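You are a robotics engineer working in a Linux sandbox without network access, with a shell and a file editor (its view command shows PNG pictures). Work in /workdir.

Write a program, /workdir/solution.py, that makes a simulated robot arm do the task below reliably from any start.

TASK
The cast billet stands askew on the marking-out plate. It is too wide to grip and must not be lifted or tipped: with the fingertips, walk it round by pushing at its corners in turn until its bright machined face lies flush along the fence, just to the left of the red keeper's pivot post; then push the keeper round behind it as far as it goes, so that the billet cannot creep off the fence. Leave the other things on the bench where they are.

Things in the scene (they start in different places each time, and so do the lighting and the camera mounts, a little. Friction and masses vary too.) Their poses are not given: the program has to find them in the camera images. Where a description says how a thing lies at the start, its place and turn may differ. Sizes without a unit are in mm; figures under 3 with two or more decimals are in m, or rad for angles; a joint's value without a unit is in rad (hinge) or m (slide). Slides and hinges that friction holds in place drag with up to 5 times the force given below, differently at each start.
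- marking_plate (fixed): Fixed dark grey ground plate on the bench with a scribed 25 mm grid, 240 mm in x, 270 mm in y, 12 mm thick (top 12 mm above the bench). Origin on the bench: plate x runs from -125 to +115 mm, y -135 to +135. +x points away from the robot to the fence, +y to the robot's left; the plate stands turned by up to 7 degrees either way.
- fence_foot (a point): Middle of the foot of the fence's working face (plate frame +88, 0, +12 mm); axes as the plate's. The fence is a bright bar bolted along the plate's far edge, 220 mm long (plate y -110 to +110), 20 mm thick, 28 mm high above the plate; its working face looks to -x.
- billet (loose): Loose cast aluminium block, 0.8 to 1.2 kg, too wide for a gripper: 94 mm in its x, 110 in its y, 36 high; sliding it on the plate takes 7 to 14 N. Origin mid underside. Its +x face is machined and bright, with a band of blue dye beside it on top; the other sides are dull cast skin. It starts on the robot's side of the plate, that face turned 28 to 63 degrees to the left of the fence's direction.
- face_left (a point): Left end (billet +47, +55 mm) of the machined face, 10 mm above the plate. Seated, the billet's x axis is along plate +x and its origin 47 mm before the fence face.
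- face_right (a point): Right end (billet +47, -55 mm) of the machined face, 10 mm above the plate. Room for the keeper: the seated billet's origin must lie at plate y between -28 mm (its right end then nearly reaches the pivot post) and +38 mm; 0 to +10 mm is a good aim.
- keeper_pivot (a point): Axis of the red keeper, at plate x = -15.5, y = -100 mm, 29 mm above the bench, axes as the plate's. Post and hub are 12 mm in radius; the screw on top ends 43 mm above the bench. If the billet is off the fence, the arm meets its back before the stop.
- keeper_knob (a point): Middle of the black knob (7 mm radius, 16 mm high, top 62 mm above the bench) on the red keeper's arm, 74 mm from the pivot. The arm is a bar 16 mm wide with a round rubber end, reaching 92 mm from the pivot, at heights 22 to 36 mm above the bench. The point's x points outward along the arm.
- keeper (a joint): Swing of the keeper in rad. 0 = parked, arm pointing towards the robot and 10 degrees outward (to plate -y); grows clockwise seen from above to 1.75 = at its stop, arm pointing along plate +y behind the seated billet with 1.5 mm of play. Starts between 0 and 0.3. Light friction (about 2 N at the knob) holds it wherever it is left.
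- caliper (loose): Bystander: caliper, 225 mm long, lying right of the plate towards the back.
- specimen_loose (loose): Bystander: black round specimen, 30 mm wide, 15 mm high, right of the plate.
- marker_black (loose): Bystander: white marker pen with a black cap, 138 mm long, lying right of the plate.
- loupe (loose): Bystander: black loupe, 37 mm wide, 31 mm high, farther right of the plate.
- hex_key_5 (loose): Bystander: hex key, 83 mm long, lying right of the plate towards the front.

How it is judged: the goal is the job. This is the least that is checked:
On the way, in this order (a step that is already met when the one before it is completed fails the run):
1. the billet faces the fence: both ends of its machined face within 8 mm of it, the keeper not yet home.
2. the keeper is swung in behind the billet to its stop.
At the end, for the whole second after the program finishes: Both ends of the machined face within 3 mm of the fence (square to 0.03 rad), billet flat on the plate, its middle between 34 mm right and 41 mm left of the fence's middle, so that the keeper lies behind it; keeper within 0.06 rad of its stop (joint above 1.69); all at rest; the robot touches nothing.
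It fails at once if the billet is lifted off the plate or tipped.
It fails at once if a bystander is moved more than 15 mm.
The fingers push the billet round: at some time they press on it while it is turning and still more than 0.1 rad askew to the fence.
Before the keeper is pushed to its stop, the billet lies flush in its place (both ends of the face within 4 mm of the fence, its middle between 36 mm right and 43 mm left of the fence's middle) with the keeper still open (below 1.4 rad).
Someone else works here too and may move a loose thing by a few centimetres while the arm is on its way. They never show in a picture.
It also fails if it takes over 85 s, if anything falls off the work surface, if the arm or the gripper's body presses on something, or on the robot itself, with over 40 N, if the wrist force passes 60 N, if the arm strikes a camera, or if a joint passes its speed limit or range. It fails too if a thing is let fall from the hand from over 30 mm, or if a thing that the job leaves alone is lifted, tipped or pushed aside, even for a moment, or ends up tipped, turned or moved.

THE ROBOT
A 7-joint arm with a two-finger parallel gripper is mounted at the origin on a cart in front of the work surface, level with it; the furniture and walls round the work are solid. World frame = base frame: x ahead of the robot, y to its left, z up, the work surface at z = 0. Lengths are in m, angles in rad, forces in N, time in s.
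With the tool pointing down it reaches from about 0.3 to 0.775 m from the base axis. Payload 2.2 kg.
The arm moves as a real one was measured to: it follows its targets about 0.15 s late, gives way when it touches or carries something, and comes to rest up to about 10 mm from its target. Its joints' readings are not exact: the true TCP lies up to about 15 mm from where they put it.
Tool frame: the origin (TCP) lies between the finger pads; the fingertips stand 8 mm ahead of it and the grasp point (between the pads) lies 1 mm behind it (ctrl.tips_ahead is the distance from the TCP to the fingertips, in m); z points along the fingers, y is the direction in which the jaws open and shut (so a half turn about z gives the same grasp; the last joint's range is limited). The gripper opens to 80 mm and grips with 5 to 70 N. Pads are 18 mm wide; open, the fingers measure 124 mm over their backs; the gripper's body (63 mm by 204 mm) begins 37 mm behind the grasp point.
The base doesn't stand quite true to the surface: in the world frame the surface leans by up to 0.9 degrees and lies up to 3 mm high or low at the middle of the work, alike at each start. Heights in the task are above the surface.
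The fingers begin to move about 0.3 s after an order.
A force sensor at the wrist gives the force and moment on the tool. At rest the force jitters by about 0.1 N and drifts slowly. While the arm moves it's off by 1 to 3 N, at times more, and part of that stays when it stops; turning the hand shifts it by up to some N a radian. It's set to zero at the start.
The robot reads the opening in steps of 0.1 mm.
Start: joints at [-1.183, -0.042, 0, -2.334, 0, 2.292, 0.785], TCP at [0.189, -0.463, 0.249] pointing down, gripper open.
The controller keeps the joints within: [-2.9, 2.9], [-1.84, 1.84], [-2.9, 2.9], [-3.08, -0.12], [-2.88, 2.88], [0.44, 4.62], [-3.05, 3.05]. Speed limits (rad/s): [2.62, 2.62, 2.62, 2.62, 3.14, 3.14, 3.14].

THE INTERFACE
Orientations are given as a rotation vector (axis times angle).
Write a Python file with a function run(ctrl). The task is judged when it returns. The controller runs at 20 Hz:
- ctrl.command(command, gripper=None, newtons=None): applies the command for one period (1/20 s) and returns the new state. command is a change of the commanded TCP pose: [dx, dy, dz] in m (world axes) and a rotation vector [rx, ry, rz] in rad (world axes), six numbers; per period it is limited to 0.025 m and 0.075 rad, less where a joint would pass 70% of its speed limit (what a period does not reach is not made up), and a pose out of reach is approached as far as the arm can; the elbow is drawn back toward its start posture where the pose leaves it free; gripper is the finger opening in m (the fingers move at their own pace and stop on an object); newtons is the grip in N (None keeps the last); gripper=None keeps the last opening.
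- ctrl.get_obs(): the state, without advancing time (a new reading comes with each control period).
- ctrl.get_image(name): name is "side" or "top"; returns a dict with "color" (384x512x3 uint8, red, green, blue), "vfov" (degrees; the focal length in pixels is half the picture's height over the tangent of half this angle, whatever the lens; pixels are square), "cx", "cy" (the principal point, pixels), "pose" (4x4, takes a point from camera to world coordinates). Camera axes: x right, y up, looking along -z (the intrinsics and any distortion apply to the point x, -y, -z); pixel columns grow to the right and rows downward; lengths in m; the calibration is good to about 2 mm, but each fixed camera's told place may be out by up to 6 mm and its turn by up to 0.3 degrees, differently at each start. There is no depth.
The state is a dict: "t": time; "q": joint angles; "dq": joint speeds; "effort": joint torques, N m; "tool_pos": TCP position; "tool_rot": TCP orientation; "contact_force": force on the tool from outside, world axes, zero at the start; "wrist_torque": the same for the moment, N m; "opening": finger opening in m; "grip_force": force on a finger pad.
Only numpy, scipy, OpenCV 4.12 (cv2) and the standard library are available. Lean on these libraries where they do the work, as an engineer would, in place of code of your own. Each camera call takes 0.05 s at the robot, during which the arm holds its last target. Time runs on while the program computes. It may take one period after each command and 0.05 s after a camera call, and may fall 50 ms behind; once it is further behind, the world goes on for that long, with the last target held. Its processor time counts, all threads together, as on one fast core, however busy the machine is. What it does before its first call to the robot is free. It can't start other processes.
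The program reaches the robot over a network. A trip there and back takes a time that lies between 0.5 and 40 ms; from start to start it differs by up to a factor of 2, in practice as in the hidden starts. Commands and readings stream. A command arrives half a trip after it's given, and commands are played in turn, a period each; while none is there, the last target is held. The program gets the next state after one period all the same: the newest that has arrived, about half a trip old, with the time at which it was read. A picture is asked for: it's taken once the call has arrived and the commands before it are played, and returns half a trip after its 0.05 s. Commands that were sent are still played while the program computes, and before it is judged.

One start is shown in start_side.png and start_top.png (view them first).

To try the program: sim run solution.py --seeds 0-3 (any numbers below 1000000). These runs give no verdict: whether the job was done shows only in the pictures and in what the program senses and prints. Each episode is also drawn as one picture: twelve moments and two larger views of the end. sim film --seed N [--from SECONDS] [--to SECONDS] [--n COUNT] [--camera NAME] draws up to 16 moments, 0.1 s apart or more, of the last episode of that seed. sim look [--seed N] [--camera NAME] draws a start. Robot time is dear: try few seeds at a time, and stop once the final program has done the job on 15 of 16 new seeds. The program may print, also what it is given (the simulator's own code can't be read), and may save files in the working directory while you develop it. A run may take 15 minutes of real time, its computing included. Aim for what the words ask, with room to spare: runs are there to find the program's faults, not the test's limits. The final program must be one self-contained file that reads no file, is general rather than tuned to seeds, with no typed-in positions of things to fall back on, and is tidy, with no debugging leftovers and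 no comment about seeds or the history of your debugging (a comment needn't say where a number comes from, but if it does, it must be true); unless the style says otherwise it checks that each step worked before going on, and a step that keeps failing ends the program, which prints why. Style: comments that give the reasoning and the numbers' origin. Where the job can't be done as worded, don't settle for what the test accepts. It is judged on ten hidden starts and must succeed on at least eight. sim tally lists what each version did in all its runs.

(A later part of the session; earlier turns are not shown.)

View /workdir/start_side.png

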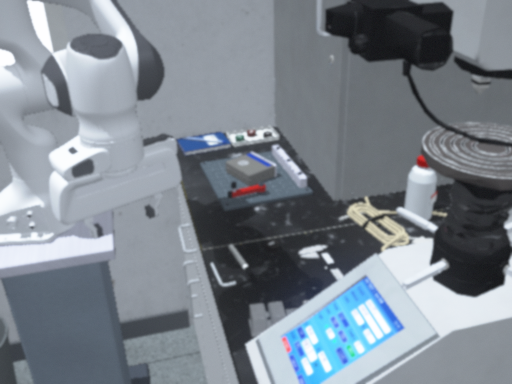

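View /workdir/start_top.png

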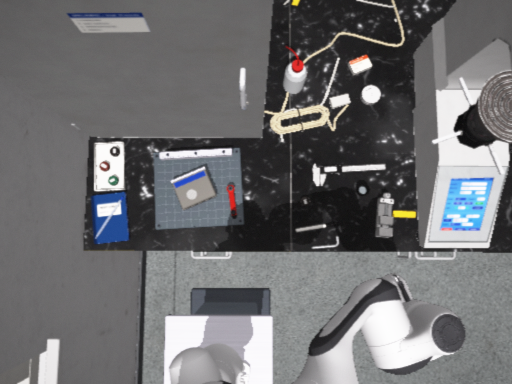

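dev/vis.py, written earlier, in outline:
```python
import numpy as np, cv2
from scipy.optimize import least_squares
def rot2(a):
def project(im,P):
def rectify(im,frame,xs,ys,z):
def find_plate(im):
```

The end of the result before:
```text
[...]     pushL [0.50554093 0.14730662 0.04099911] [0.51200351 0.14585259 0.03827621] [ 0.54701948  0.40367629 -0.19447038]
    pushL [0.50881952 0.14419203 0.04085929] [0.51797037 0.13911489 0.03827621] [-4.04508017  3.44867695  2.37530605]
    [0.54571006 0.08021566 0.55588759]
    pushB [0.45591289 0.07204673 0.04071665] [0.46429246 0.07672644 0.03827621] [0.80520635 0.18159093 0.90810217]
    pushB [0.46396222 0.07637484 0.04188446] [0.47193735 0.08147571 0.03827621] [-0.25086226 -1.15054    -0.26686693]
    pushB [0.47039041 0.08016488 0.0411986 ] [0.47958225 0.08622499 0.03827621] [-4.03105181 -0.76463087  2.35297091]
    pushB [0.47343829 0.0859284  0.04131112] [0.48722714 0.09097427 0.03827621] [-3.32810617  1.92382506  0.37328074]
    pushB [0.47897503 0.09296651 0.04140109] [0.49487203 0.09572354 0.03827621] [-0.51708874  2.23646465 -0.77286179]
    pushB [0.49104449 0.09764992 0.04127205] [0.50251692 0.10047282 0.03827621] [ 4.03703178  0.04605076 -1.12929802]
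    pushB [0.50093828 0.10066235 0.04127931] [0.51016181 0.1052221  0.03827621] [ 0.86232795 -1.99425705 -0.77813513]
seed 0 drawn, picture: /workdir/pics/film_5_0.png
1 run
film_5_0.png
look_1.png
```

View /workdir/pics/film_5_0.png

```bash
cd /workdir; python3 -c "import matplotlib; print(matplotlib.__version__)"; cat > dev/a1.py <<'E'
import pickle,sys;sys.path.insert(0,'dev')
from vis import *
from scipy.spatial.transform import Rotation as Ro
np.set_printoptions(precision=1,suppress=True,linewidth=200)
log,ims=pickle.load(open('dev/e1.pkl','rb'))
for i,(tag,p,r,o) in enumerate(log):
    if (tag in('go',) and i%4==0) or (tag=='top' and i>110) or (tag in('left0.016',) and i%2==0)or (tag in ('pushB','pushL') and i%2==0) or i%15==0:
        print(tag,round(o['t'],2),p*1e3,(o['tool_pos']-p)*1e3,o['contact_force'],o['wrist_torque']*100,np.degrees((Ro.from_rotvec(o['tool_rot'])*Ro.from_rotvec(r).inv()).as_rotvec()))
pl=find_plate(ims[0][3])[0]
np.set_printoptions(precision=4)
T=[]
for tag,n,o,im in ims:
    b=band(im,pl);print(tag,n,np.r_[b[0][:2]-rot2(b[0][2])@[.027,0],b[0][2]],b[1],b[2],rot2(pl[2]).T@(o['tool_pos'][:2]-pl[:2]))
    T.append(cv2.resize(im['color'][95:215,185:315] if n=='side' else im['color'][130:250,135:265],None,fx=2.3,fy=2.3,interpolation=cv2.INTER_CUBIC))
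while len(T)%6:T.append(T[0]*0)
cv2.imwrite('dev/t.png',np.vstack([np.hstack(T[i:i+6]) for i in range(0,len(T),6)])[...,::-1])
E
python3 dev/a1.py
```

View /workdir/dev/t.png

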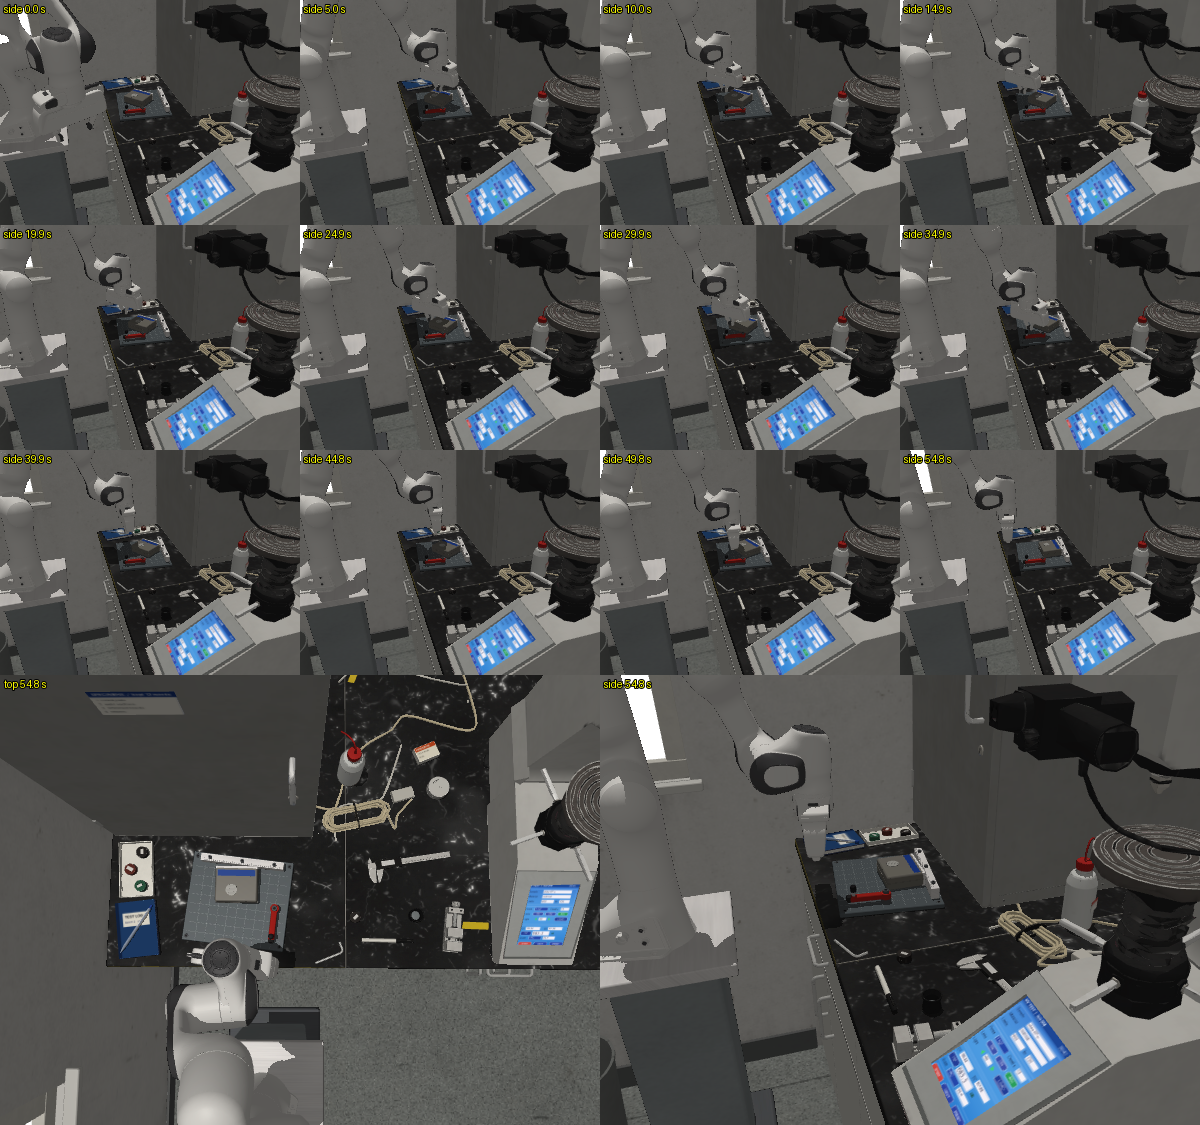

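```text
go 0.15 [ 189.3 -461.4  248.5] [-0.5 -0.7  0.1] [-0.   0.1 -0.1] [-0.1  0.7  0.3] [ 0.   0.  -0.1]
go 0.35 [ 201.6 -444.6  246.7] [-10.9 -15.8   0.9] [-0.9  0.6  1. ] [-7.9  7.8 -1. ] [ 0.1  0.1 -2.3]
go 0.55 [ 228.2 -408.1  242.7] [-18.4 -33.3  -2.4] [-0.8 -0.3 -1.9] [-10.7   4.1  -1.5] [ 1.   0.6 -4.9]
go 0.75 [ 264.5 -358.3  237.3] [-21.8 -41.6  -1.8] [-3.1 -2.   1.1] [-8.6 -0.6 -0.6] [ 1.6  1.6 -6.4]
go 0.9 [ 294.4 -317.4  232.8] [-22.9 -42.   -0.1] [-1.5 -1.3 -0.5] [-5.6 -3.1  0.4] [ 1.4  1.9 -7.1]
go 0.95 [ 304.3 -303.8  231.3] [-22.9 -41.2   0.2] [-1.2 -1.4 -1.3] [-2.5 -3.8  0.3] [ 1.3  2.  -7.2]
go 1.15 [ 340.6 -254.   225.9] [-20.8 -34.3   0.4] [ 0.7  0.6 -0. ] [ 1.  -7.1  0. ] [ 0.8  2.  -6.8]
go 1.35 [ 367.2 -217.6  221.9] [-15.3 -23.1  -0.1] [-0.8  2.1 -2.3] [ 7.2 -7.5  0.9] [ 0.4  1.8 -5.1]
go 1.55 [ 379.5 -200.7  220.1] [-7.5 -8.7  0.6] [-0.3  1.6  0.2] [ 9.8 -7.   0.9] [-0.1  1.6 -2.7]
go 1.65 [ 380.4 -199.2  219.7] [-3.5 -2.4  1.1] [0.1 1.3 0.8] [10.1 -7.3  0.4] [-0.2  1.5 -1.7]
go 1.75 [ 383.3 -192.9  217.1] [-4.7 -5.6  3.7] [-0.3  0.5 -0.3] [ 3.1 -3.7  1.1] [-0.2  1.4 -2.5]
go 1.95 [ 397.5 -163.   204.6] [-15.  -25.1  12.5] [ 0.2 -1.2 -0.2] [-8.6  4.2 -1. ] [-0.3  1.3 -6.9]
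go 2.15 [ 420.4 -114.5  184.4] [-21.6 -36.3  18.8] [-2.   0.3 -0.5] [-3.8  2.8 -0.1] [ -0.3   1.2 -11. ]
go 2.35 [448.1 -55.9 160. ] [-26.7 -39.   21.8] [-0.8  0.1 -0.8] [0.4 2.9 0.8] [  0.1   0.7 -13.6]
go 2.4 [455.3 -40.8 153.7] [-28.2 -39.1  22.2] [-1.1 -0.7 -1.5] [2.2 4.7 0.2] [  0.2   0.6 -13.9]
go 2.55 [475.9   2.7 135.6] [-29.9 -37.9  23.7] [-1.5 -0.2 -0. ] [1.6 3.7 0.4] [  0.1   0.3 -13.9]
go 2.75 [498.8  51.2 115.4] [-26.9 -30.9  21.7] [ 0.3  1.7 -2.1] [4.3 2.8 1.5] [  0.1   0.2 -12. ]
go 2.95 [513.   81.2 102.9] [-19.6 -17.1  14. ] [0.2 0.1 0.4] [3.7 1.1 2.3] [ 0.3  0.5 -8.2]
go 3.15 [516.3  88.2 100. ] [-9.3 -0.6  4.1] [-0.4  0.1 -0.8] [ 6.8 -0.3  2.7] [ 0.6  0.7 -3.4]
go 3.35 [516.3  88.2 100. ] [-4.6 -0.1  0.6] [-1.3 -1.6  0.4] [-4.2  3.7  2.2] [ 0.4  0.7 -1.5]
go 3.55 [516.3  88.2 100. ] [-3.8 -1.6  0. ] [-1.1 -1.  -0.2] [-2.   5.6  1.4] [ 0.   0.6 -0.9]
top 4.01 [516.3  88.2  96. ] [-3.4 -2.2  2.6] [-1.1 -0.5  0. ] [0.8 4.7 0.4] [-0.6  0.6 -0.5]
top 4.76 [516.3  88.2  81. ] [-4.4 -2.6  5.4] [-1.3 -1.2  0.1] [-1.3  3.3  1.9] [-0.6  0.8 -0.4]
top 5.51 [516.3  88.2  66. ] [-5.5 -2.5  5.8] [-1.2 -1.2  0.3] [0.3 3.4 0.7] [-0.5  0.8 -0.4]
top 5.81 [516.3  88.2  60. ] [-6.  -2.5  6. ] [-0.8 -0.8  0.2] [ 0.6  3.9 -0.3] [-0.5  0.8 -0.4]
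top 5.86 [516.3  88.2  59. ] [-6.  -2.5  6. ] [-1. -1.  0.] [0.3 3.3 0.3] [-0.5  0.8 -0.4]
top 5.91 [516.3  88.2  58. ] [-6.  -2.5  6. ] [-0.8 -1.   0.2] [-0.9  3.6  1.4] [-0.5  0.8 -0.5]
top 5.96 [516.3  88.2  57. ] [-6.  -2.4  6.1] [-0.7 -0.7  0.1] [-0.6  2.6  0.6] [-0.5  0.8 -0.4]
top 6.01 [516.3  88.2  56. ] [-6.  -2.4  6.1] [-1.  -0.5  0.4] [-0.3  3.   1.4] [-0.5  0.8 -0.4]
top 6.06 [516.3  88.2  55. ] [-6.  -2.4  6.1] [-0.8 -0.7  0.1] [0.8 2.9 1.4] [-0.5  0.8 -0.4]
top 6.11 [516.3  88.2  54. ] [-5.9 -2.4  6.3] [-8.  -1.3 14.8] [-19.3 158.   -2.4] [-0.5  0.8 -0.5]
top 6.16 [516.3  88.2  54. ] [-5.8 -2.3  6.3] [-5.2 -1.2  7.6] [-12.1  88.5  -0.5] [-0.5  0.8 -0.5]
top 6.21 [516.3  88.2  54. ] [-5.8 -2.3  6.3] [-5.7 -1.6  9.3] [-21.1 100.4  -1. ] [-0.5  0.8 -0.5]
top 6.26 [516.3  88.2  54. ] [-5.8 -2.3  6.3] [-6.8 -1.9 11.5] [-29.4 125.7  -1.8] [-0.5  0.8 -0.5]
top 6.31 [516.3  88.2  54. ] [-5.8 -2.3  6.3] [-7.2 -1.9 11.9] [-32.  134.8  -1.9] [-0.5  0.8 -0.5]
top 6.36 [516.3  88.2  54. ] [-5.8 -2.3  6.3] [-7.  -1.8 12. ] [-30.8 132.7  -2.4] [-0.5  0.8 -0.5]
top 6.41 [516.3  88.2  54. ] [-5.8 -2.3  6.3] [-6.9 -1.8 12. ] [-30.1 132.1  -2.1] [-0.5  0.8 -0.5]
top 6.46 [516.3  88.2  54. ] [-5.8 -2.3  6.3] [-7.  -1.9 11.9] [-31.  131.8  -1. ] [-0.5  0.8 -0.5]
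top 6.51 [516.3  88.2  54. ] [-5.8 -2.3  6.3] [-7.1 -1.9 12.1] [-31.2 131.4  -1.2] [-0.5  0.8 -0.5]
top 6.56 [516.3  88.2  54. ] [-5.8 -2.3  6.3] [-7.  -2.  11.9] [-30.4 131.7  -1.7] [-0.5  0.8 -0.5]
top 6.61 [516.3  88.2  54. ] [-5.8 -2.3  6.3] [-6.9 -1.7 11.9] [-30.1 130.9  -2.1] [-0.5  0.8 -0.5]
up 7.06 [516.3  88.2  76.5] [ -2.4  -1.6 -14. ] [-1.4 -1.  -0.1] [-0.2  5.6  1.8] [-0.3  0.5 -0.5]
mv 7.81 [464.7 146.4  81.1] [ 22.5 -19.9  -7.3] [-0.1  0.  -0.7] [-2.2  1.7  1. ] [-0.3  1.   1.3]
mv 8.56 [450.  163.1  56. ] [-2.9 -3.4 12.2] [-1.1 -1.5  0.3] [-1.1  4.8  2.7] [-0.4  1.   0.8]
left0.006 9.31 [452.5 160.3  54.3] [-5.4 -1.4  1.2] [-1.2 -1.2 -0.1] [1.1 5.6 1.9] [-0.4  0.7  0.6]
left0.006 10.06 [459.9 151.8  54.3] [-5.9 -0.9  3.2] [-1.  -0.3  0.1] [-0.4  5.8  1.9] [-0.4  0.3 -0.4]
left0.006 10.81 [467.4 143.4  54.3] [-5.7  0.   3. ] [-1.4 -1.3  0.2] [0.8 6.2 1. ] [-0.4  0.  -0.4]
left0.006 11.56 [474.9 135.   54.3] [-7.6  3.7  3. ] [-3.2  1.1  0.8] [43.6 46.3  1. ] [-0.3 -0.2 -0.3]
left0.006 12.31 [482.3 126.6  54.3] [-7.1  4.1  3. ] [-3.   1.3  0.8] [42.5 48.7  0.4] [-0.2 -0.5 -0.3]
mv 13.11 [453.1 159.5  54.3] [ 15.5 -19.4  -0.2] [-0.4 -0.8 -0.1] [-7.4 -0.2  1.8] [-0.2  0.   0.7]
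mv 13.86 [450.  163.1  78.1] [  6.1   1.1 -12. ] [-1.6 -0.8  0. ] [0.3 6.1 1.4] [ 0.  -0.7  0.9]
mv 14.61 [450.  163.1  44.3] [-6.5 -3.2  9.8] [-1.2 -1.4  0.2] [0.  6.6 1.2] [-0.5  0.8  0.8]
left0.016 15.06 [450.5 162.5  44.3] [-4.3 -1.8  1.5] [-1.2 -0.7 -0.1] [-0.8  5.7  2.1] [-0.4  0.7  0.8]
left0.016 15.16 [451.5 161.4  44.3] [-5.2 -0.8  1.5] [-1.4 -0.6 -0.1] [1.6 5.5 2. ] [-0.4  0.7  0.7]
left0.016 15.26 [452.5 160.3  44.3] [-5.7 -0.5  1.6] [-1.3 -0.9 -0.1] [2.  4.8 2.6] [-0.4  0.6  0.6]
left0.016 15.36 [453.5 159.1  44.3] [-5.7 -0.4  1.8] [-0.9 -1.2 -0.2] [0.5 4.1 1.7] [-0.4  0.6  0.5]
left0.016 15.46 [454.5 158.   44.3] [-5.7 -0.3  2.1] [-0.9 -0.5  0.3] [0.2 3.9 2. ] [-0.4  0.5  0.4]
left0.016 15.56 [455.5 156.9  44.3] [-5.8 -0.   2.4] [-1.2 -1.4  0.1] [-0.2  4.1  1. ] [-0.5  0.4  0.3]
left0.016 15.66 [456.5 155.8  44.3] [-6.   0.2  2.7] [-0.4 -1.1 -0.3] [ 0.7  5.4 -0.7] [-0.5  0.4  0.2]
left0.016 15.76 [457.5 154.7  44.3] [-6.1  0.4  2.9] [-0.4 -0.8  0. ] [0.3 4.  0.6] [-0.5  0.3  0. ]
left0.016 15.86 [458.5 153.5  44.3] [-6.2  0.7  3.2] [-0.9 -0.7 -0.2] [1.9 5.9 0.7] [-0.5  0.2 -0.1]
left0.016 15.96 [459.4 152.4  44.3] [-6.3  0.8  3.3] [-1.1 -0.5 -0.1] [1.1 4.7 0.9] [-0.5  0.2 -0.2]
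left0.016 16.06 [460.4 151.3  44.3] [-6.3  0.8  3.3] [-0.7 -1.   0.1] [1.4 5.8 1.6] [-0.5  0.2 -0.3]
left0.016 16.11 [460.9 150.7  44.3] [-6.2  0.8  3.2] [-1.  -0.8  0.2] [0.9 5.2 1.6] [-0.5  0.1 -0.3]
left0.016 16.16 [461.4 150.2  44.3] [-6.2  0.8  3.2] [-1.1 -0.7  0. ] [0.1 5.2 1.2] [-0.5  0.1 -0.3]
left0.016 16.26 [462.4 149.   44.3] [-6.1  0.8  3.2] [-0.9 -0.9 -0.1] [0.2 6.4 1.4] [-0.5  0.1 -0.4]
left0.016 16.36 [463.4 147.9  44.3] [-6.   0.8  3.1] [-0.9 -1.2  0.1] [1.3 7.1 1.2] [-0.5  0.1 -0.4]
left0.016 16.46 [464.4 146.8  44.3] [-6.   0.8  3.1] [-1.3 -1.1  0.3] [-0.2  5.6  1.1] [-0.5  0.  -0.4]
left0.016 16.56 [465.4 145.7  44.3] [-5.9  0.9  3.1] [-1.3 -1.  -0.1] [0.7 5.1 0.8] [-0.5 -0.  -0.4]
left0.016 16.66 [466.4 144.5  44.3] [-5.8  0.9  3.1] [-1.2 -0.7  0.2] [0.7 6.  1.6] [-0.5 -0.  -0.4]
left0.016 16.76 [467.4 143.4  44.3] [-5.8  0.9  3.1] [-1.3 -0.5  0.1] [0.6 5.9 1.5] [-0.4 -0.1 -0.4]
left0.016 16.86 [468.4 142.3  44.3] [-5.7  1.   3. ] [-0.8 -1.   0.2] [0.6 5.8 1.1] [-0.4 -0.1 -0.4]
left0.016 16.96 [469.4 141.2  44.3] [-5.6  1.   3. ] [-1.1 -1.2 -0.1] [-0.4  6.2  1.2] [-0.4 -0.2 -0.4]
left0.016 17.06 [470.4 140.1  44.3] [-5.6  1.   3. ] [-0.9 -1.2  0.4] [0.2 5.8 0.7] [-0.4 -0.2 -0.4]
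left0.016 17.16 [471.4 138.9  44.3] [-5.5  1.1  3. ] [-1.3 -0.5  0.5] [0.8 5.9 2.5] [-0.4 -0.2 -0.4]
left0.016 17.26 [472.4 137.8  44.3] [-5.4  1.1  3. ] [-1.2 -0.9  0.2] [-0.2  6.3  0.5] [-0.4 -0.3 -0.4]
left0.016 17.36 [473.4 136.7  44.3] [-5.4  1.1  2.9] [-1.3 -1.2 -0.1] [0.3 7.6 1.3] [-0.4 -0.3 -0.4]
left0.016 17.46 [474.4 135.6  44.3] [-5.3  1.2  2.9] [-1.2 -0.9 -0.3] [-0.6  7.7  1.8] [-0.4 -0.4 -0.4]
left0.016 17.56 [475.4 134.4  44.3] [-5.2  1.2  2.9] [-1.4 -0.6 -0.7] [-0.5  8.1  1.3] [-0.4 -0.4 -0.4]
left0.016 17.61 [475.9 133.9  44.3] [-5.2  1.2  2.9] [-1.2 -0.4 -0.3] [-0.2  7.   0.8] [-0.3 -0.4 -0.4]
left0.016 17.66 [476.4 133.3  44.3] [-5.2  1.2  2.9] [-1.4 -0.4 -0. ] [-0.7  8.9  1. ] [-0.3 -0.4 -0.4]
left0.016 17.76 [477.3 132.2  44.3] [-5.1  1.3  2.9] [-1.5 -0.8 -0.2] [-0.2  8.4  0.9] [-0.3 -0.5 -0.4]
left0.016 17.86 [478.3 131.1  44.3] [-5.   1.3  2.8] [-1.  -0.3 -0.2] [1.1 7.1 1.5] [-0.3 -0.5 -0.4]
left0.016 17.96 [479.3 129.9  44.3] [-5.   1.3  2.8] [-1.3 -0.2  0.4] [0.1 7.2 1.9] [-0.3 -0.6 -0.4]
left0.016 18.06 [480.3 128.8  44.3] [-4.9  1.3  2.8] [-1.1 -0.8  0. ] [-0.9  6.5  1.4] [-0.3 -0.6 -0.4]
left0.016 18.16 [481.3 127.7  44.3] [-4.8  1.4  2.8] [-2.   0.1 -0. ] [25.4 27.9  1.6] [-0.3 -0.6 -0.4]
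left0.016 18.26 [482.3 126.6  44.3] [-5.7  2.3  2.7] [-3.2  0.5  1.5] [26.6 49.8  0.1] [-0.3 -0.6 -0.3]
left0.016 18.36 [482.8 126.   44.3] [-6.1  2.8  2.7] [-3.4  1.1  1.5] [35.3 53.7 -0.6] [-0.3 -0.6 -0.3]
left0.016 18.46 [482.8 126.   44.3] [-5.7  2.4  2.8] [-3.2  1.   0.7] [38.6 46.   0.7] [-0.2 -0.6 -0.3]
left0.016 18.56 [482.8 126.   44.3] [-5.3  2.1  2.7] [-3.3  1.   1.1] [36.4 46.6  0.5] [-0.2 -0.7 -0.3]
mv 19.16 [450.  163.1  44.3] [ 8.6 -9.4 -3.1] [-2.8 -0.8  0.6] [7.  9.5 1. ] [-0.2  0.5  1.1]
mv 19.91 [450.  163.1  79.9] [  6.8   1.3 -10.8] [-1.3 -1.2  0.3] [-0.5  6.8  1.3] [ 0.1 -1.   0.9]
mv 20.66 [450.  163.1  34.3] [-7.4 -3.4  3.1] [-1.  -1.3 -1.4] [-0.2  5.3  0.9] [-0.5  0.9  0.9]
left0.026 21.41 [454.5 158.   34.3] [-5.5  0.4  1.5] [-1.2 -0.1  0.4] [0.6 3.2 1.2] [-0.4  0.5  0.6]
left0.026 22.16 [461.9 149.6  34.3] [-6.   1.1  3.3] [-1.4 -0.5 -0.3] [0.6 5.1 0.5] [-0.4  0.1 -0.4]
left0.026 22.91 [469.4 141.2  34.3] [-5.5  1.2  3.1] [-1.3 -0.4  0.6] [1.4 5.2 1.9] [-0.3 -0.2 -0.4]
left0.026 23.66 [476.9 132.8  34.3] [-5.   1.4  2.9] [-1.5 -0.9 -0.2] [0.2 6.8 1.9] [-0.3 -0.5 -0.4]
left0.026 24.41 [482.8 126.   34.3] [-5.4  2.4  2.8] [-2.9  1.1  0.7] [35.4 41.9 -0.2] [-0.2 -0.7 -0.3]
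mv 25.21 [450.  163.1  38. ] [ 1.3  0.3 -8.7] [-1.3 -0.4  0.5] [11.8 13.6  2. ] [-0.3  0.8  1.3]
mv 25.96 [450.  145.4  90.3] [ 4.1 15.8 -1.7] [-1.3 -0.3  1.1] [ 7.7 10.4  2. ] [-0.1 -0.9  0.7]
mv 26.71 [449.8  42.7  90.3] [ 2.7  3.8 -5. ] [-1.5 -1.5 -0.1] [-8.   3.8  0.8] [-0.8  0.9 -0.7]
mv 27.46 [449.8  42.7  76.5] [-2.2 -1.4  6.2] [-1.  -0.8  0.2] [1.3 3.1 2.3] [-0.7  1.  -0.4]
mv 28.21 [449.8  42.7  54.3] [-4.5 -1.4  1.4] [-1.1 -0.4  0.1] [1.3 2.8 1.2] [-0.7  0.8 -0.3]
back0.006 28.96 [457.1  49.1  54.3] [-6.  -3.2  3.5] [-1.  -0.5  0.4] [-0.3  5.9  1.2] [-0.5  0.2  0.1]
back0.006 29.71 [465.5  56.6  54.3] [-5. -4.  3.] [-0.9 -0.8 -0.5] [-0.3  6.2  0.5] [-0.3 -0.3  0.7]
back0.006 30.46 [473.9  64.   54.3] [-5.5 -5.6  2.6] [-3.9 -2.4  2.4] [-32.3  67.6   0.3] [-0.1 -0.7  0.8]
back0.006 31.21 [482.3  71.5  54.3] [-6.5 -6.6  2.7] [-3.5 -2.2  1.4] [-31.3  59.3   0.2] [ 0.1 -0.8  0.6]
mv 32.01 [485.9  74.7  54.3] [-3.6 -3.9  2.7] [-3.7 -2.   1.8] [-27.   60.2  -1.5] [ 0.2 -0.7  0.5]
mv 32.76 [449.8  42.7  67.3] [  2.9  -1.2 -14.9] [-1.  -0.7  0.9] [-0.3  5.   1.6] [-0.2  0.8 -0.8]
mv 33.51 [449.8  42.7  41. ] [-4.4 -1.7 22.2] [-1.6 -0.3  1.1] [-0.   4.2  0.6] [-0.1  0.6 -0.8]
back0.026 34.26 [452.   44.6  34.3] [-5.3 -3.2  1. ] [-1.4 -1.3  0.1] [-1.1  4.6  0.4] [-0.2  0.7 -0.8]
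back0.026 35.01 [460.4  52.1  34.3] [-5.2 -4.4  3.4] [-0.9 -0.9 -0.3] [-1.6  6.2  1.3] [ 0.1 -0.1 -0.2]
back0.026 35.76 [468.9  59.6  34.3] [-4.1 -4.6  3. ] [-0.5 -0.6 -0.1] [-2.3  7.6  0.9] [ 0.2 -0.6  0.5]
back0.026 36.51 [477.3  67.   34.3] [-3.4 -4.5  2.8] [-0.7 -1.  -0. ] [-1.   9.3  1. ] [ 0.3 -1.1  0.6]
back0.026 37.26 [485.7  74.5  34.3] [-3.9 -4.9  2.7] [-2.8 -2.4  2.3] [-29.3  43.9  -2. ] [ 0.3 -1.   0.5]
mv 38.06 [457.4  49.4  34.3] [17.8 16.6 -1.2] [-0.4  0.5  0.5] [ 8.1 -2.3  3. ] [0.1 0.  0. ]
mv 38.81 [449.8  42.7  90.3] [ 10.   -0.2 -15.3] [-0.5 -0.5  0.5] [0.5 4.6 2. ] [ 0.1 -1.1 -0.9]
mv 39.56 [468.  141.9  90.3] [ -8.4 -26.    4.6] [-0.6 -0.7 -0.1] [-0.1  8.7  0.5] [ 0.3 -1.4 12.9]
mv 40.37 [476.2 186.3  74.2] [-2.8 -3.1 13.9] [-0.9 -0.1  0.6] [3.3 2.  0.7] [ 0.  -0.8  1.2]
pushL 40.92 [477.2 185.2  38.3] [-7.2 -4.6  3.6] [-0.5 -0.  -0.6] [6.  1.6 0.9] [-0.9  0.9  1. ]
pushL 41.02 [479.2 182.9  38.3] [-8.  -2.   0.8] [-0.9 -0.3 -0.4] [5.8 0.9 1. ] [-0.9  0.8  1. ]
pushL 41.12 [481.2 180.7  38.3] [-8.1  0.5  1.3] [-1.4  0.5  0.3] [9.2 0.7 0.9] [-0.8  0.7  1. ]
pushL 41.27 [483.2 178.4  38.3] [-6.7  0.3  2.5] [-0.3 -0.5  0.1] [6.  0.3 1.5] [-0.7  0.5  0.6]
pushL 41.37 [485.2 176.2  38.3] [-7.2  0.3  2.9] [-0.9 -0.  -0.3] [5.2 2.8 1. ] [-0.7  0.4  0.3]
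pushL 41.47 [487.1 173.9  38.3] [-7.8  0.7  3.1] [-0.7 -0.2 -0.3] [6.6 1.3 0.6] [-0.7  0.3  0.1]
pushL 41.62 [489.1 171.7  38.3] [-7.   0.   3.4] [-0.6 -0.4 -0.1] [5.6 2.1 1. ] [-0.6  0.2 -0.4]
pushL 41.72 [491.1 169.4  38.3] [-7.4  0.6  3.2] [-0.7 -0.1 -0.1] [6.8 3.4 0.6] [-0.6  0.2 -0.5]
pushL 41.82 [493.1 167.2  38.3] [-7.8  1.2  3.1] [-1.4 -0.2 -0.3] [ 6.8  2.8 -0.1] [-0.6  0.1 -0.6]
pushL 41.97 [495.1 164.9  38.3] [-6.6  0.2  3.1] [-0.9 -0.7 -0.2] [5.  0.6 0.6] [-0.6  0.  -0.7]
pushL 42.02 [496.1 163.8  38.3] [-6.7  0.3  3.1] [-0.5 -0.1 -0.3] [5.4 1.8 0.6] [-0.5 -0.  -0.7]
pushL 42.07 [497.1 162.7  38.3] [-6.9  0.5  3. ] [-0.3  0.3  0.3] [4.7 3.5 0.2] [-0.5 -0.  -0.7]
pushL 42.17 [499.1 160.5  38.3] [-7.3  1.2  3. ] [-0.7 -0.3  0.1] [6.1 3.6 0.7] [-0.5 -0.1 -0.7]
pushL 42.32 [501.1 158.2  38.3] [-6.2  0.3  3. ] [-0.5 -0.6  0.2] [3.9 2.6 0.7] [-0.5 -0.2 -0.7]
pushL 42.42 [503.1 156.   38.3] [-6.5  0.6  2.9] [-1.  -0.1 -0.1] [4.5 4.4 0.3] [-0.5 -0.3 -0.7]
pushL 42.52 [505.  153.7  38.3] [-6.9  1.2  2.8] [-1.1 -0.3  0.2] [5.8 3.8 0.8] [-0.5 -0.3 -0.7]
pushL 42.67 [507.  151.5  38.3] [-5.8  0.3  2.9] [-0.4 -0.6  0.2] [2.9 1.4 0.9] [-0.4 -0.4 -0.8]
pushL 42.77 [509.  149.2  38.3] [-6.1  0.7  2.8] [-0.6 -0.1 -0.1] [5.7 4.2 0.5] [-0.4 -0.5 -0.8]
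pushL 42.87 [511.  147.   38.3] [-6.4  1.3  2.7] [-0.5  0.4 -0.3] [5.8 4.1 0.7] [-0.4 -0.6 -0.8]
pushL 43.02 [513.  144.7  38.3] [-5.5  0.5  2.6] [-1.9  1.4  0.7] [35.7 26.8  0.3] [-0.4 -0.7 -0.8]
pushL 43.12 [515.  142.5  38.3] [-7.1  2.5  2.6] [-3.3  1.8  1.2] [33.5 49.7 -2.7] [-0.3 -0.7 -0.7]
pushL 43.23 [517.  140.2  38.3] [-8.4  4.2  2.7] [-4.2  3.2  1. ] [70.3 69.5 -3.6] [-0.3 -0.7 -0.7]
mv 43.73 [516.  141.3  38.3] [-5.1  0.8  2.6] [-4.7  3.2  1.5] [66.  79.3 -3.4] [-0.2 -0.6 -0.7]
mv 44.48 [504.7 154.1  89.5] [  6.3   0.8 -31.4] [-0.9  1.3 -0.6] [4.2 5.1 1.1] [ 0.5 -1.   0.3]
mv 45.27 [432.4 102.  109.1] [ 34.1  22.1 -14.6] [-1.3  0.7  0.5] [ 8.  -5.4  1. ] [-0.4  1.9 -1. ]
mv 46.02 [360.  50. 120.] [ 0.   2.3 -4.2] [-1.1 -0.7  0. ] [0.7 4.  0.5] [ 0.1  1.7 -1.2]
mv 46.88 [423.3  64.4 100.5] [-31.2  -7.1  17.6] [-1.4  1.1  0.4] [2.1 5.1 0.2] [ 0.1 -0.1 -0.9]
mv 47.62 [456.6  72.   69.3] [-5.4 -2.  16.5] [-1.3 -0.1  0. ] [4.3 2.6 0.2] [-0.7  0.7 -0. ]
pushB 48.12 [457.9  72.8  38.3] [-8.3 -3.3  4. ] [-0.8  0.1 -1.1] [5.1 2.2 0.4] [-0.9  1.   0.1]
pushB 48.23 [460.5  74.4  38.3] [-9.4 -4.5  1. ] [-1.1 -0.6 -0.8] [4.5 3.3 1.4] [-0.9  0.9  0.1]
pushB 48.33 [463.   75.9  38.3] [-8.9 -4.8  1.6] [-0.7 -0.4  0.3] [4.4 1.5 0.7] [-0.8  0.7  0.2]
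pushB 48.38 [464.3  76.7  38.3] [-8.4 -4.7  2.4] [-0.4  0.4  0.4] [ 5.4 -0.2  0.9] [-0.8  0.5  0.3]
pushB 48.48 [465.6  77.5  38.3] [-6.7 -3.8  3.7] [-0.2  0.2  0.1] [ 6.6 -0.6  0.7] [-0.7  0.2  0.4]
pushB 48.58 [468.1  79.1  38.3] [-7.5 -4.4  3.9] [-1.4 -0.3  0.4] [5.2 3.9 0.4] [-0.6  0.1  0.5]
pushB 48.67 [470.7  80.7  38.3] [-8.  -5.   3.7] [-0.6 -0.8  0. ] [4.4 4.8 0.8] [-0.6 -0.   0.5]
pushB 48.83 [473.2  82.3  38.3] [-6.3 -4.4  3.5] [-1.  -0.2 -0.2] [6.4 2.7 1.2] [-0.5 -0.3  0.7]
pushB 48.92 [475.8  83.9  38.3] [-6.7 -4.9  3.2] [-0.7 -0.6  0. ] [ 6.   4.7 -0.3] [-0.5 -0.4  0.7]
pushB 49.02 [478.3  85.4  38.3] [-8.2 -5.7  2.8] [-4.2 -1.4  3.5] [-12.3  78.2   5.2] [-0.5 -0.4  0.8]
pushB 49.18 [480.9  87.   38.3] [-9.7 -5.2  3. ] [-5.9 -0.2  1.8] [ 2.7 94.5  6.9] [-0.4 -0.5  1. ]
pushB 49.28 [483.4  88.6  38.3] [-11.4  -5.3   3. ] [-6.6  0.1  2.5] [  8.4 114.3   8.7] [-0.3 -0.4  1.1]
pushB 49.38 [486.   90.2  38.3] [-13.1  -5.3   3. ] [-7.3  0.2  2.5] [ 19.3 131.   10.5] [-0.3 -0.3  1.2]
pushB 49.53 [488.5  91.8  38.3] [-13.7  -3.6   3.1] [-8.4  1.2  3.1] [ 39.3 150.2  13.3] [-0.2 -0.1  1.3]
pushB 49.63 [491.   93.3  38.3] [-14.8  -3.3   3.1] [-8.7  2.1  2.9] [ 48.1 158.8  13.8] [-0.2 -0.1  1.4]
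pushB 49.73 [493.6  94.9  38.3] [-15.7  -3.    3.1] [-8.6  2.1  3.2] [ 61.3 158.6  14.8] [-0.1 -0.   1.4]
pushB 49.88 [496.1  96.5  38.3] [-14.1  -1.5   3.1] [-6.6  2.8  1.2] [ 60.5 114.5  11.1] [-0.  -0.1  1.4]
pushB 49.98 [498.7  98.1  38.3] [-13.1  -1.9   3. ] [-6.1  2.9  1.8] [ 67.9 107.8  11.3] [ 0.  -0.3  1.3]
pushB 50.08 [501.2  99.7  38.3] [-12.   -2.5   3. ] [-3.8  2.5  0.7] [52.7 79.5  8.7] [ 0.  -0.5  1.3]
pushB 50.13 [502.5 100.5  38.3] [-11.5  -2.8   3. ] [-4.5  2.7  0.9] [49.1 74.1  8.1] [ 0.1 -0.5  1.2]
pushB 50.23 [503.8 101.3  38.3] [-9.2 -2.7  3. ] [-3.4  2.   1.1] [38.9 60.3  8.2] [ 0.1 -0.6  1.2]
pushB 50.33 [506.3 102.8  38.3] [-9.  -3.5  2.9] [-3.9  1.4  1.1] [34.  58.4  6. ] [ 0.1 -0.7  1.1]
pushB 50.43 [508.9 104.4  38.3] [-9.2 -4.3  3. ] [-3.7  1.   0.6] [23.7 53.8  4.5] [ 0.1 -0.7  1. ]
mv 50.98 [504.9 102.   38.3] [1.2 0.7 2.9] [-2.8  0.5  1.7] [18.7 42.6  3.8] [ 0.1 -0.8  0.9]
mv 51.73 [493.2  94.7  94.3] [ 10.1   2.3 -27.3] [-1.6  0.1 -0. ] [3.6 2.7 0.4] [ 0.1 -1.   0.4]
mv 52.53 [417.9  69.4 110.6] [ 31.7  10.6 -14.2] [-0.4 -1.4  0.6] [ 3.8 -4.   0.4] [-0.4  1.8 -0.4]
mv 53.28 [360.  50. 120.] [-0.5  2.7 -3.6] [-1.1 -0.7  0.3] [1.8 1.6 0.3] [-0.1  1.5 -0.9]
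 top [-0.0193  0.0255  0.8422] [0.0144 0.0956] 122.683105 [-0.2727 -0.5661]
 side [-0.0277  0.0202  0.8181] [0.0162 0.0968] 99.42578 [-0.2727 -0.5661]
go top [ 0.0284 -0.0836 -1.2534] [0.0654 0.1366] 5.890625 [-0.0153  0.0168]
go side [-0.0275  0.0195  0.8078] [0.0166 0.0974] 101.010254 [-0.0153  0.0168]
top side [-0.1243  0.1656 -1.4717] [0.0208 0.0703] 92.66699 [-0.0174  0.0158]
left0.006 side [-0.0109  0.0052  0.7995] [0.0167 0.0928] 102.01953 [-0.055  0.054]
left0.016 side [-0.0101  0.005   0.7852] [0.0168 0.0933] 102.100586 [-0.0549  0.0538]
left0.026 side [ 0.0076 -0.0118  0.7891] [0.0175 0.0553] 92.61328 [-0.0545  0.0536]
back0.006 side [ 0.026  -0.0092  0.6337] [0.0161 0.0365] 90.71484 [-0.0435 -0.0025]
back0.026 side [ 0.0281 -0.0072  0.3776] [0.0156 0.0262] 81.53516 [-0.0433 -0.0026]
mv side [0.0078 0.0132 0.7043] [0.0157 0.0967] 102.38086 [-0.0669  0.1056]
pushL side [0.0078 0.0132 0.7046] [0.0157 0.0965] 102.413086 [-0.0645  0.1059]
pushL side [0.0079 0.0132 0.7052] [0.0157 0.0967] 102.38281 [-0.0577  0.0995]
pushL side [0.0077 0.0133 0.7064] [0.0158 0.0969] 102.31641 [-0.0509  0.094 ]
pushL side [0.0078 0.0132 0.709 ] [0.0159 0.0966] 102.58789 [-0.0437  0.088 ]
pushL side [0.0093 0.0115 0.7027] [0.0158 0.0919] 101.75635 [-0.0366  0.0821]
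pushL side [0.0124 0.008  0.702 ] [0.016  0.0824] 100.00098 [-0.0295  0.0762]
pushL side [0.0136 0.0068 0.684 ] [0.0157 0.0829] 99.00781 [-0.0258  0.0735]
mv side [0.016  0.0005 0.6362] [0.0156 0.0753] 100.22217 [-0.0222  0.0861]
mv side [0.0094 0.0088 0.6498] [0.0154 0.0955] 104.4375 [-0.1634 -0.0352]
mv top [0.0183 0.0143 0.6733] [0.0145 0.0952] 129.35156 [-0.1634 -0.0352]
pushB side [0.0094 0.0088 0.6509] [0.0154 0.0959] 105.20508 [-0.0699 -0.0043]
pushB side [0.0095 0.0088 0.6507] [0.0154 0.0958] 105.09082 [-0.0624  0.0009]
pushB side [0.0096 0.009  0.6451] [0.0154 0.096 ] 105.103516 [-0.0565  0.0054]
pushB side [0.011  0.0106 0.578 ] [0.0151 0.0973] 108.38574 [-0.0542  0.0115]
pushB side [0.0137 0.0109 0.4626] [0.0145 0.0964] 113.88574 [-0.0495  0.0192]
pushB side [0.0205 0.0051 0.2719] [0.014  0.0947] 122.96289 [-0.038   0.0252]
pushB side [0.0259 0.002  0.1545] [0.014  0.0957] 127.77734 [-0.0286  0.0294]
mv side [0.0288 0.0013 0.1019] [0.0141 0.0952] 130.29102 [-0.0259  0.026 ]
mv side [0.0288 0.0013 0.1024] [0.0141 0.0951] 128.75781 [-0.1634 -0.0348]
mv top [0.0368 0.0072 0.0989] [0.0148 0.096 ] 129.84961 [-0.1634 -0.0348]
Traceback (most recent call last):
  File "<string>", line 1, in <module>
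    import matplotlib; print(matplotlib.__version__)
    ^^^^^^^^^^^^^^^^^
ModuleNotFoundError: No module named 'matplotlib'
```

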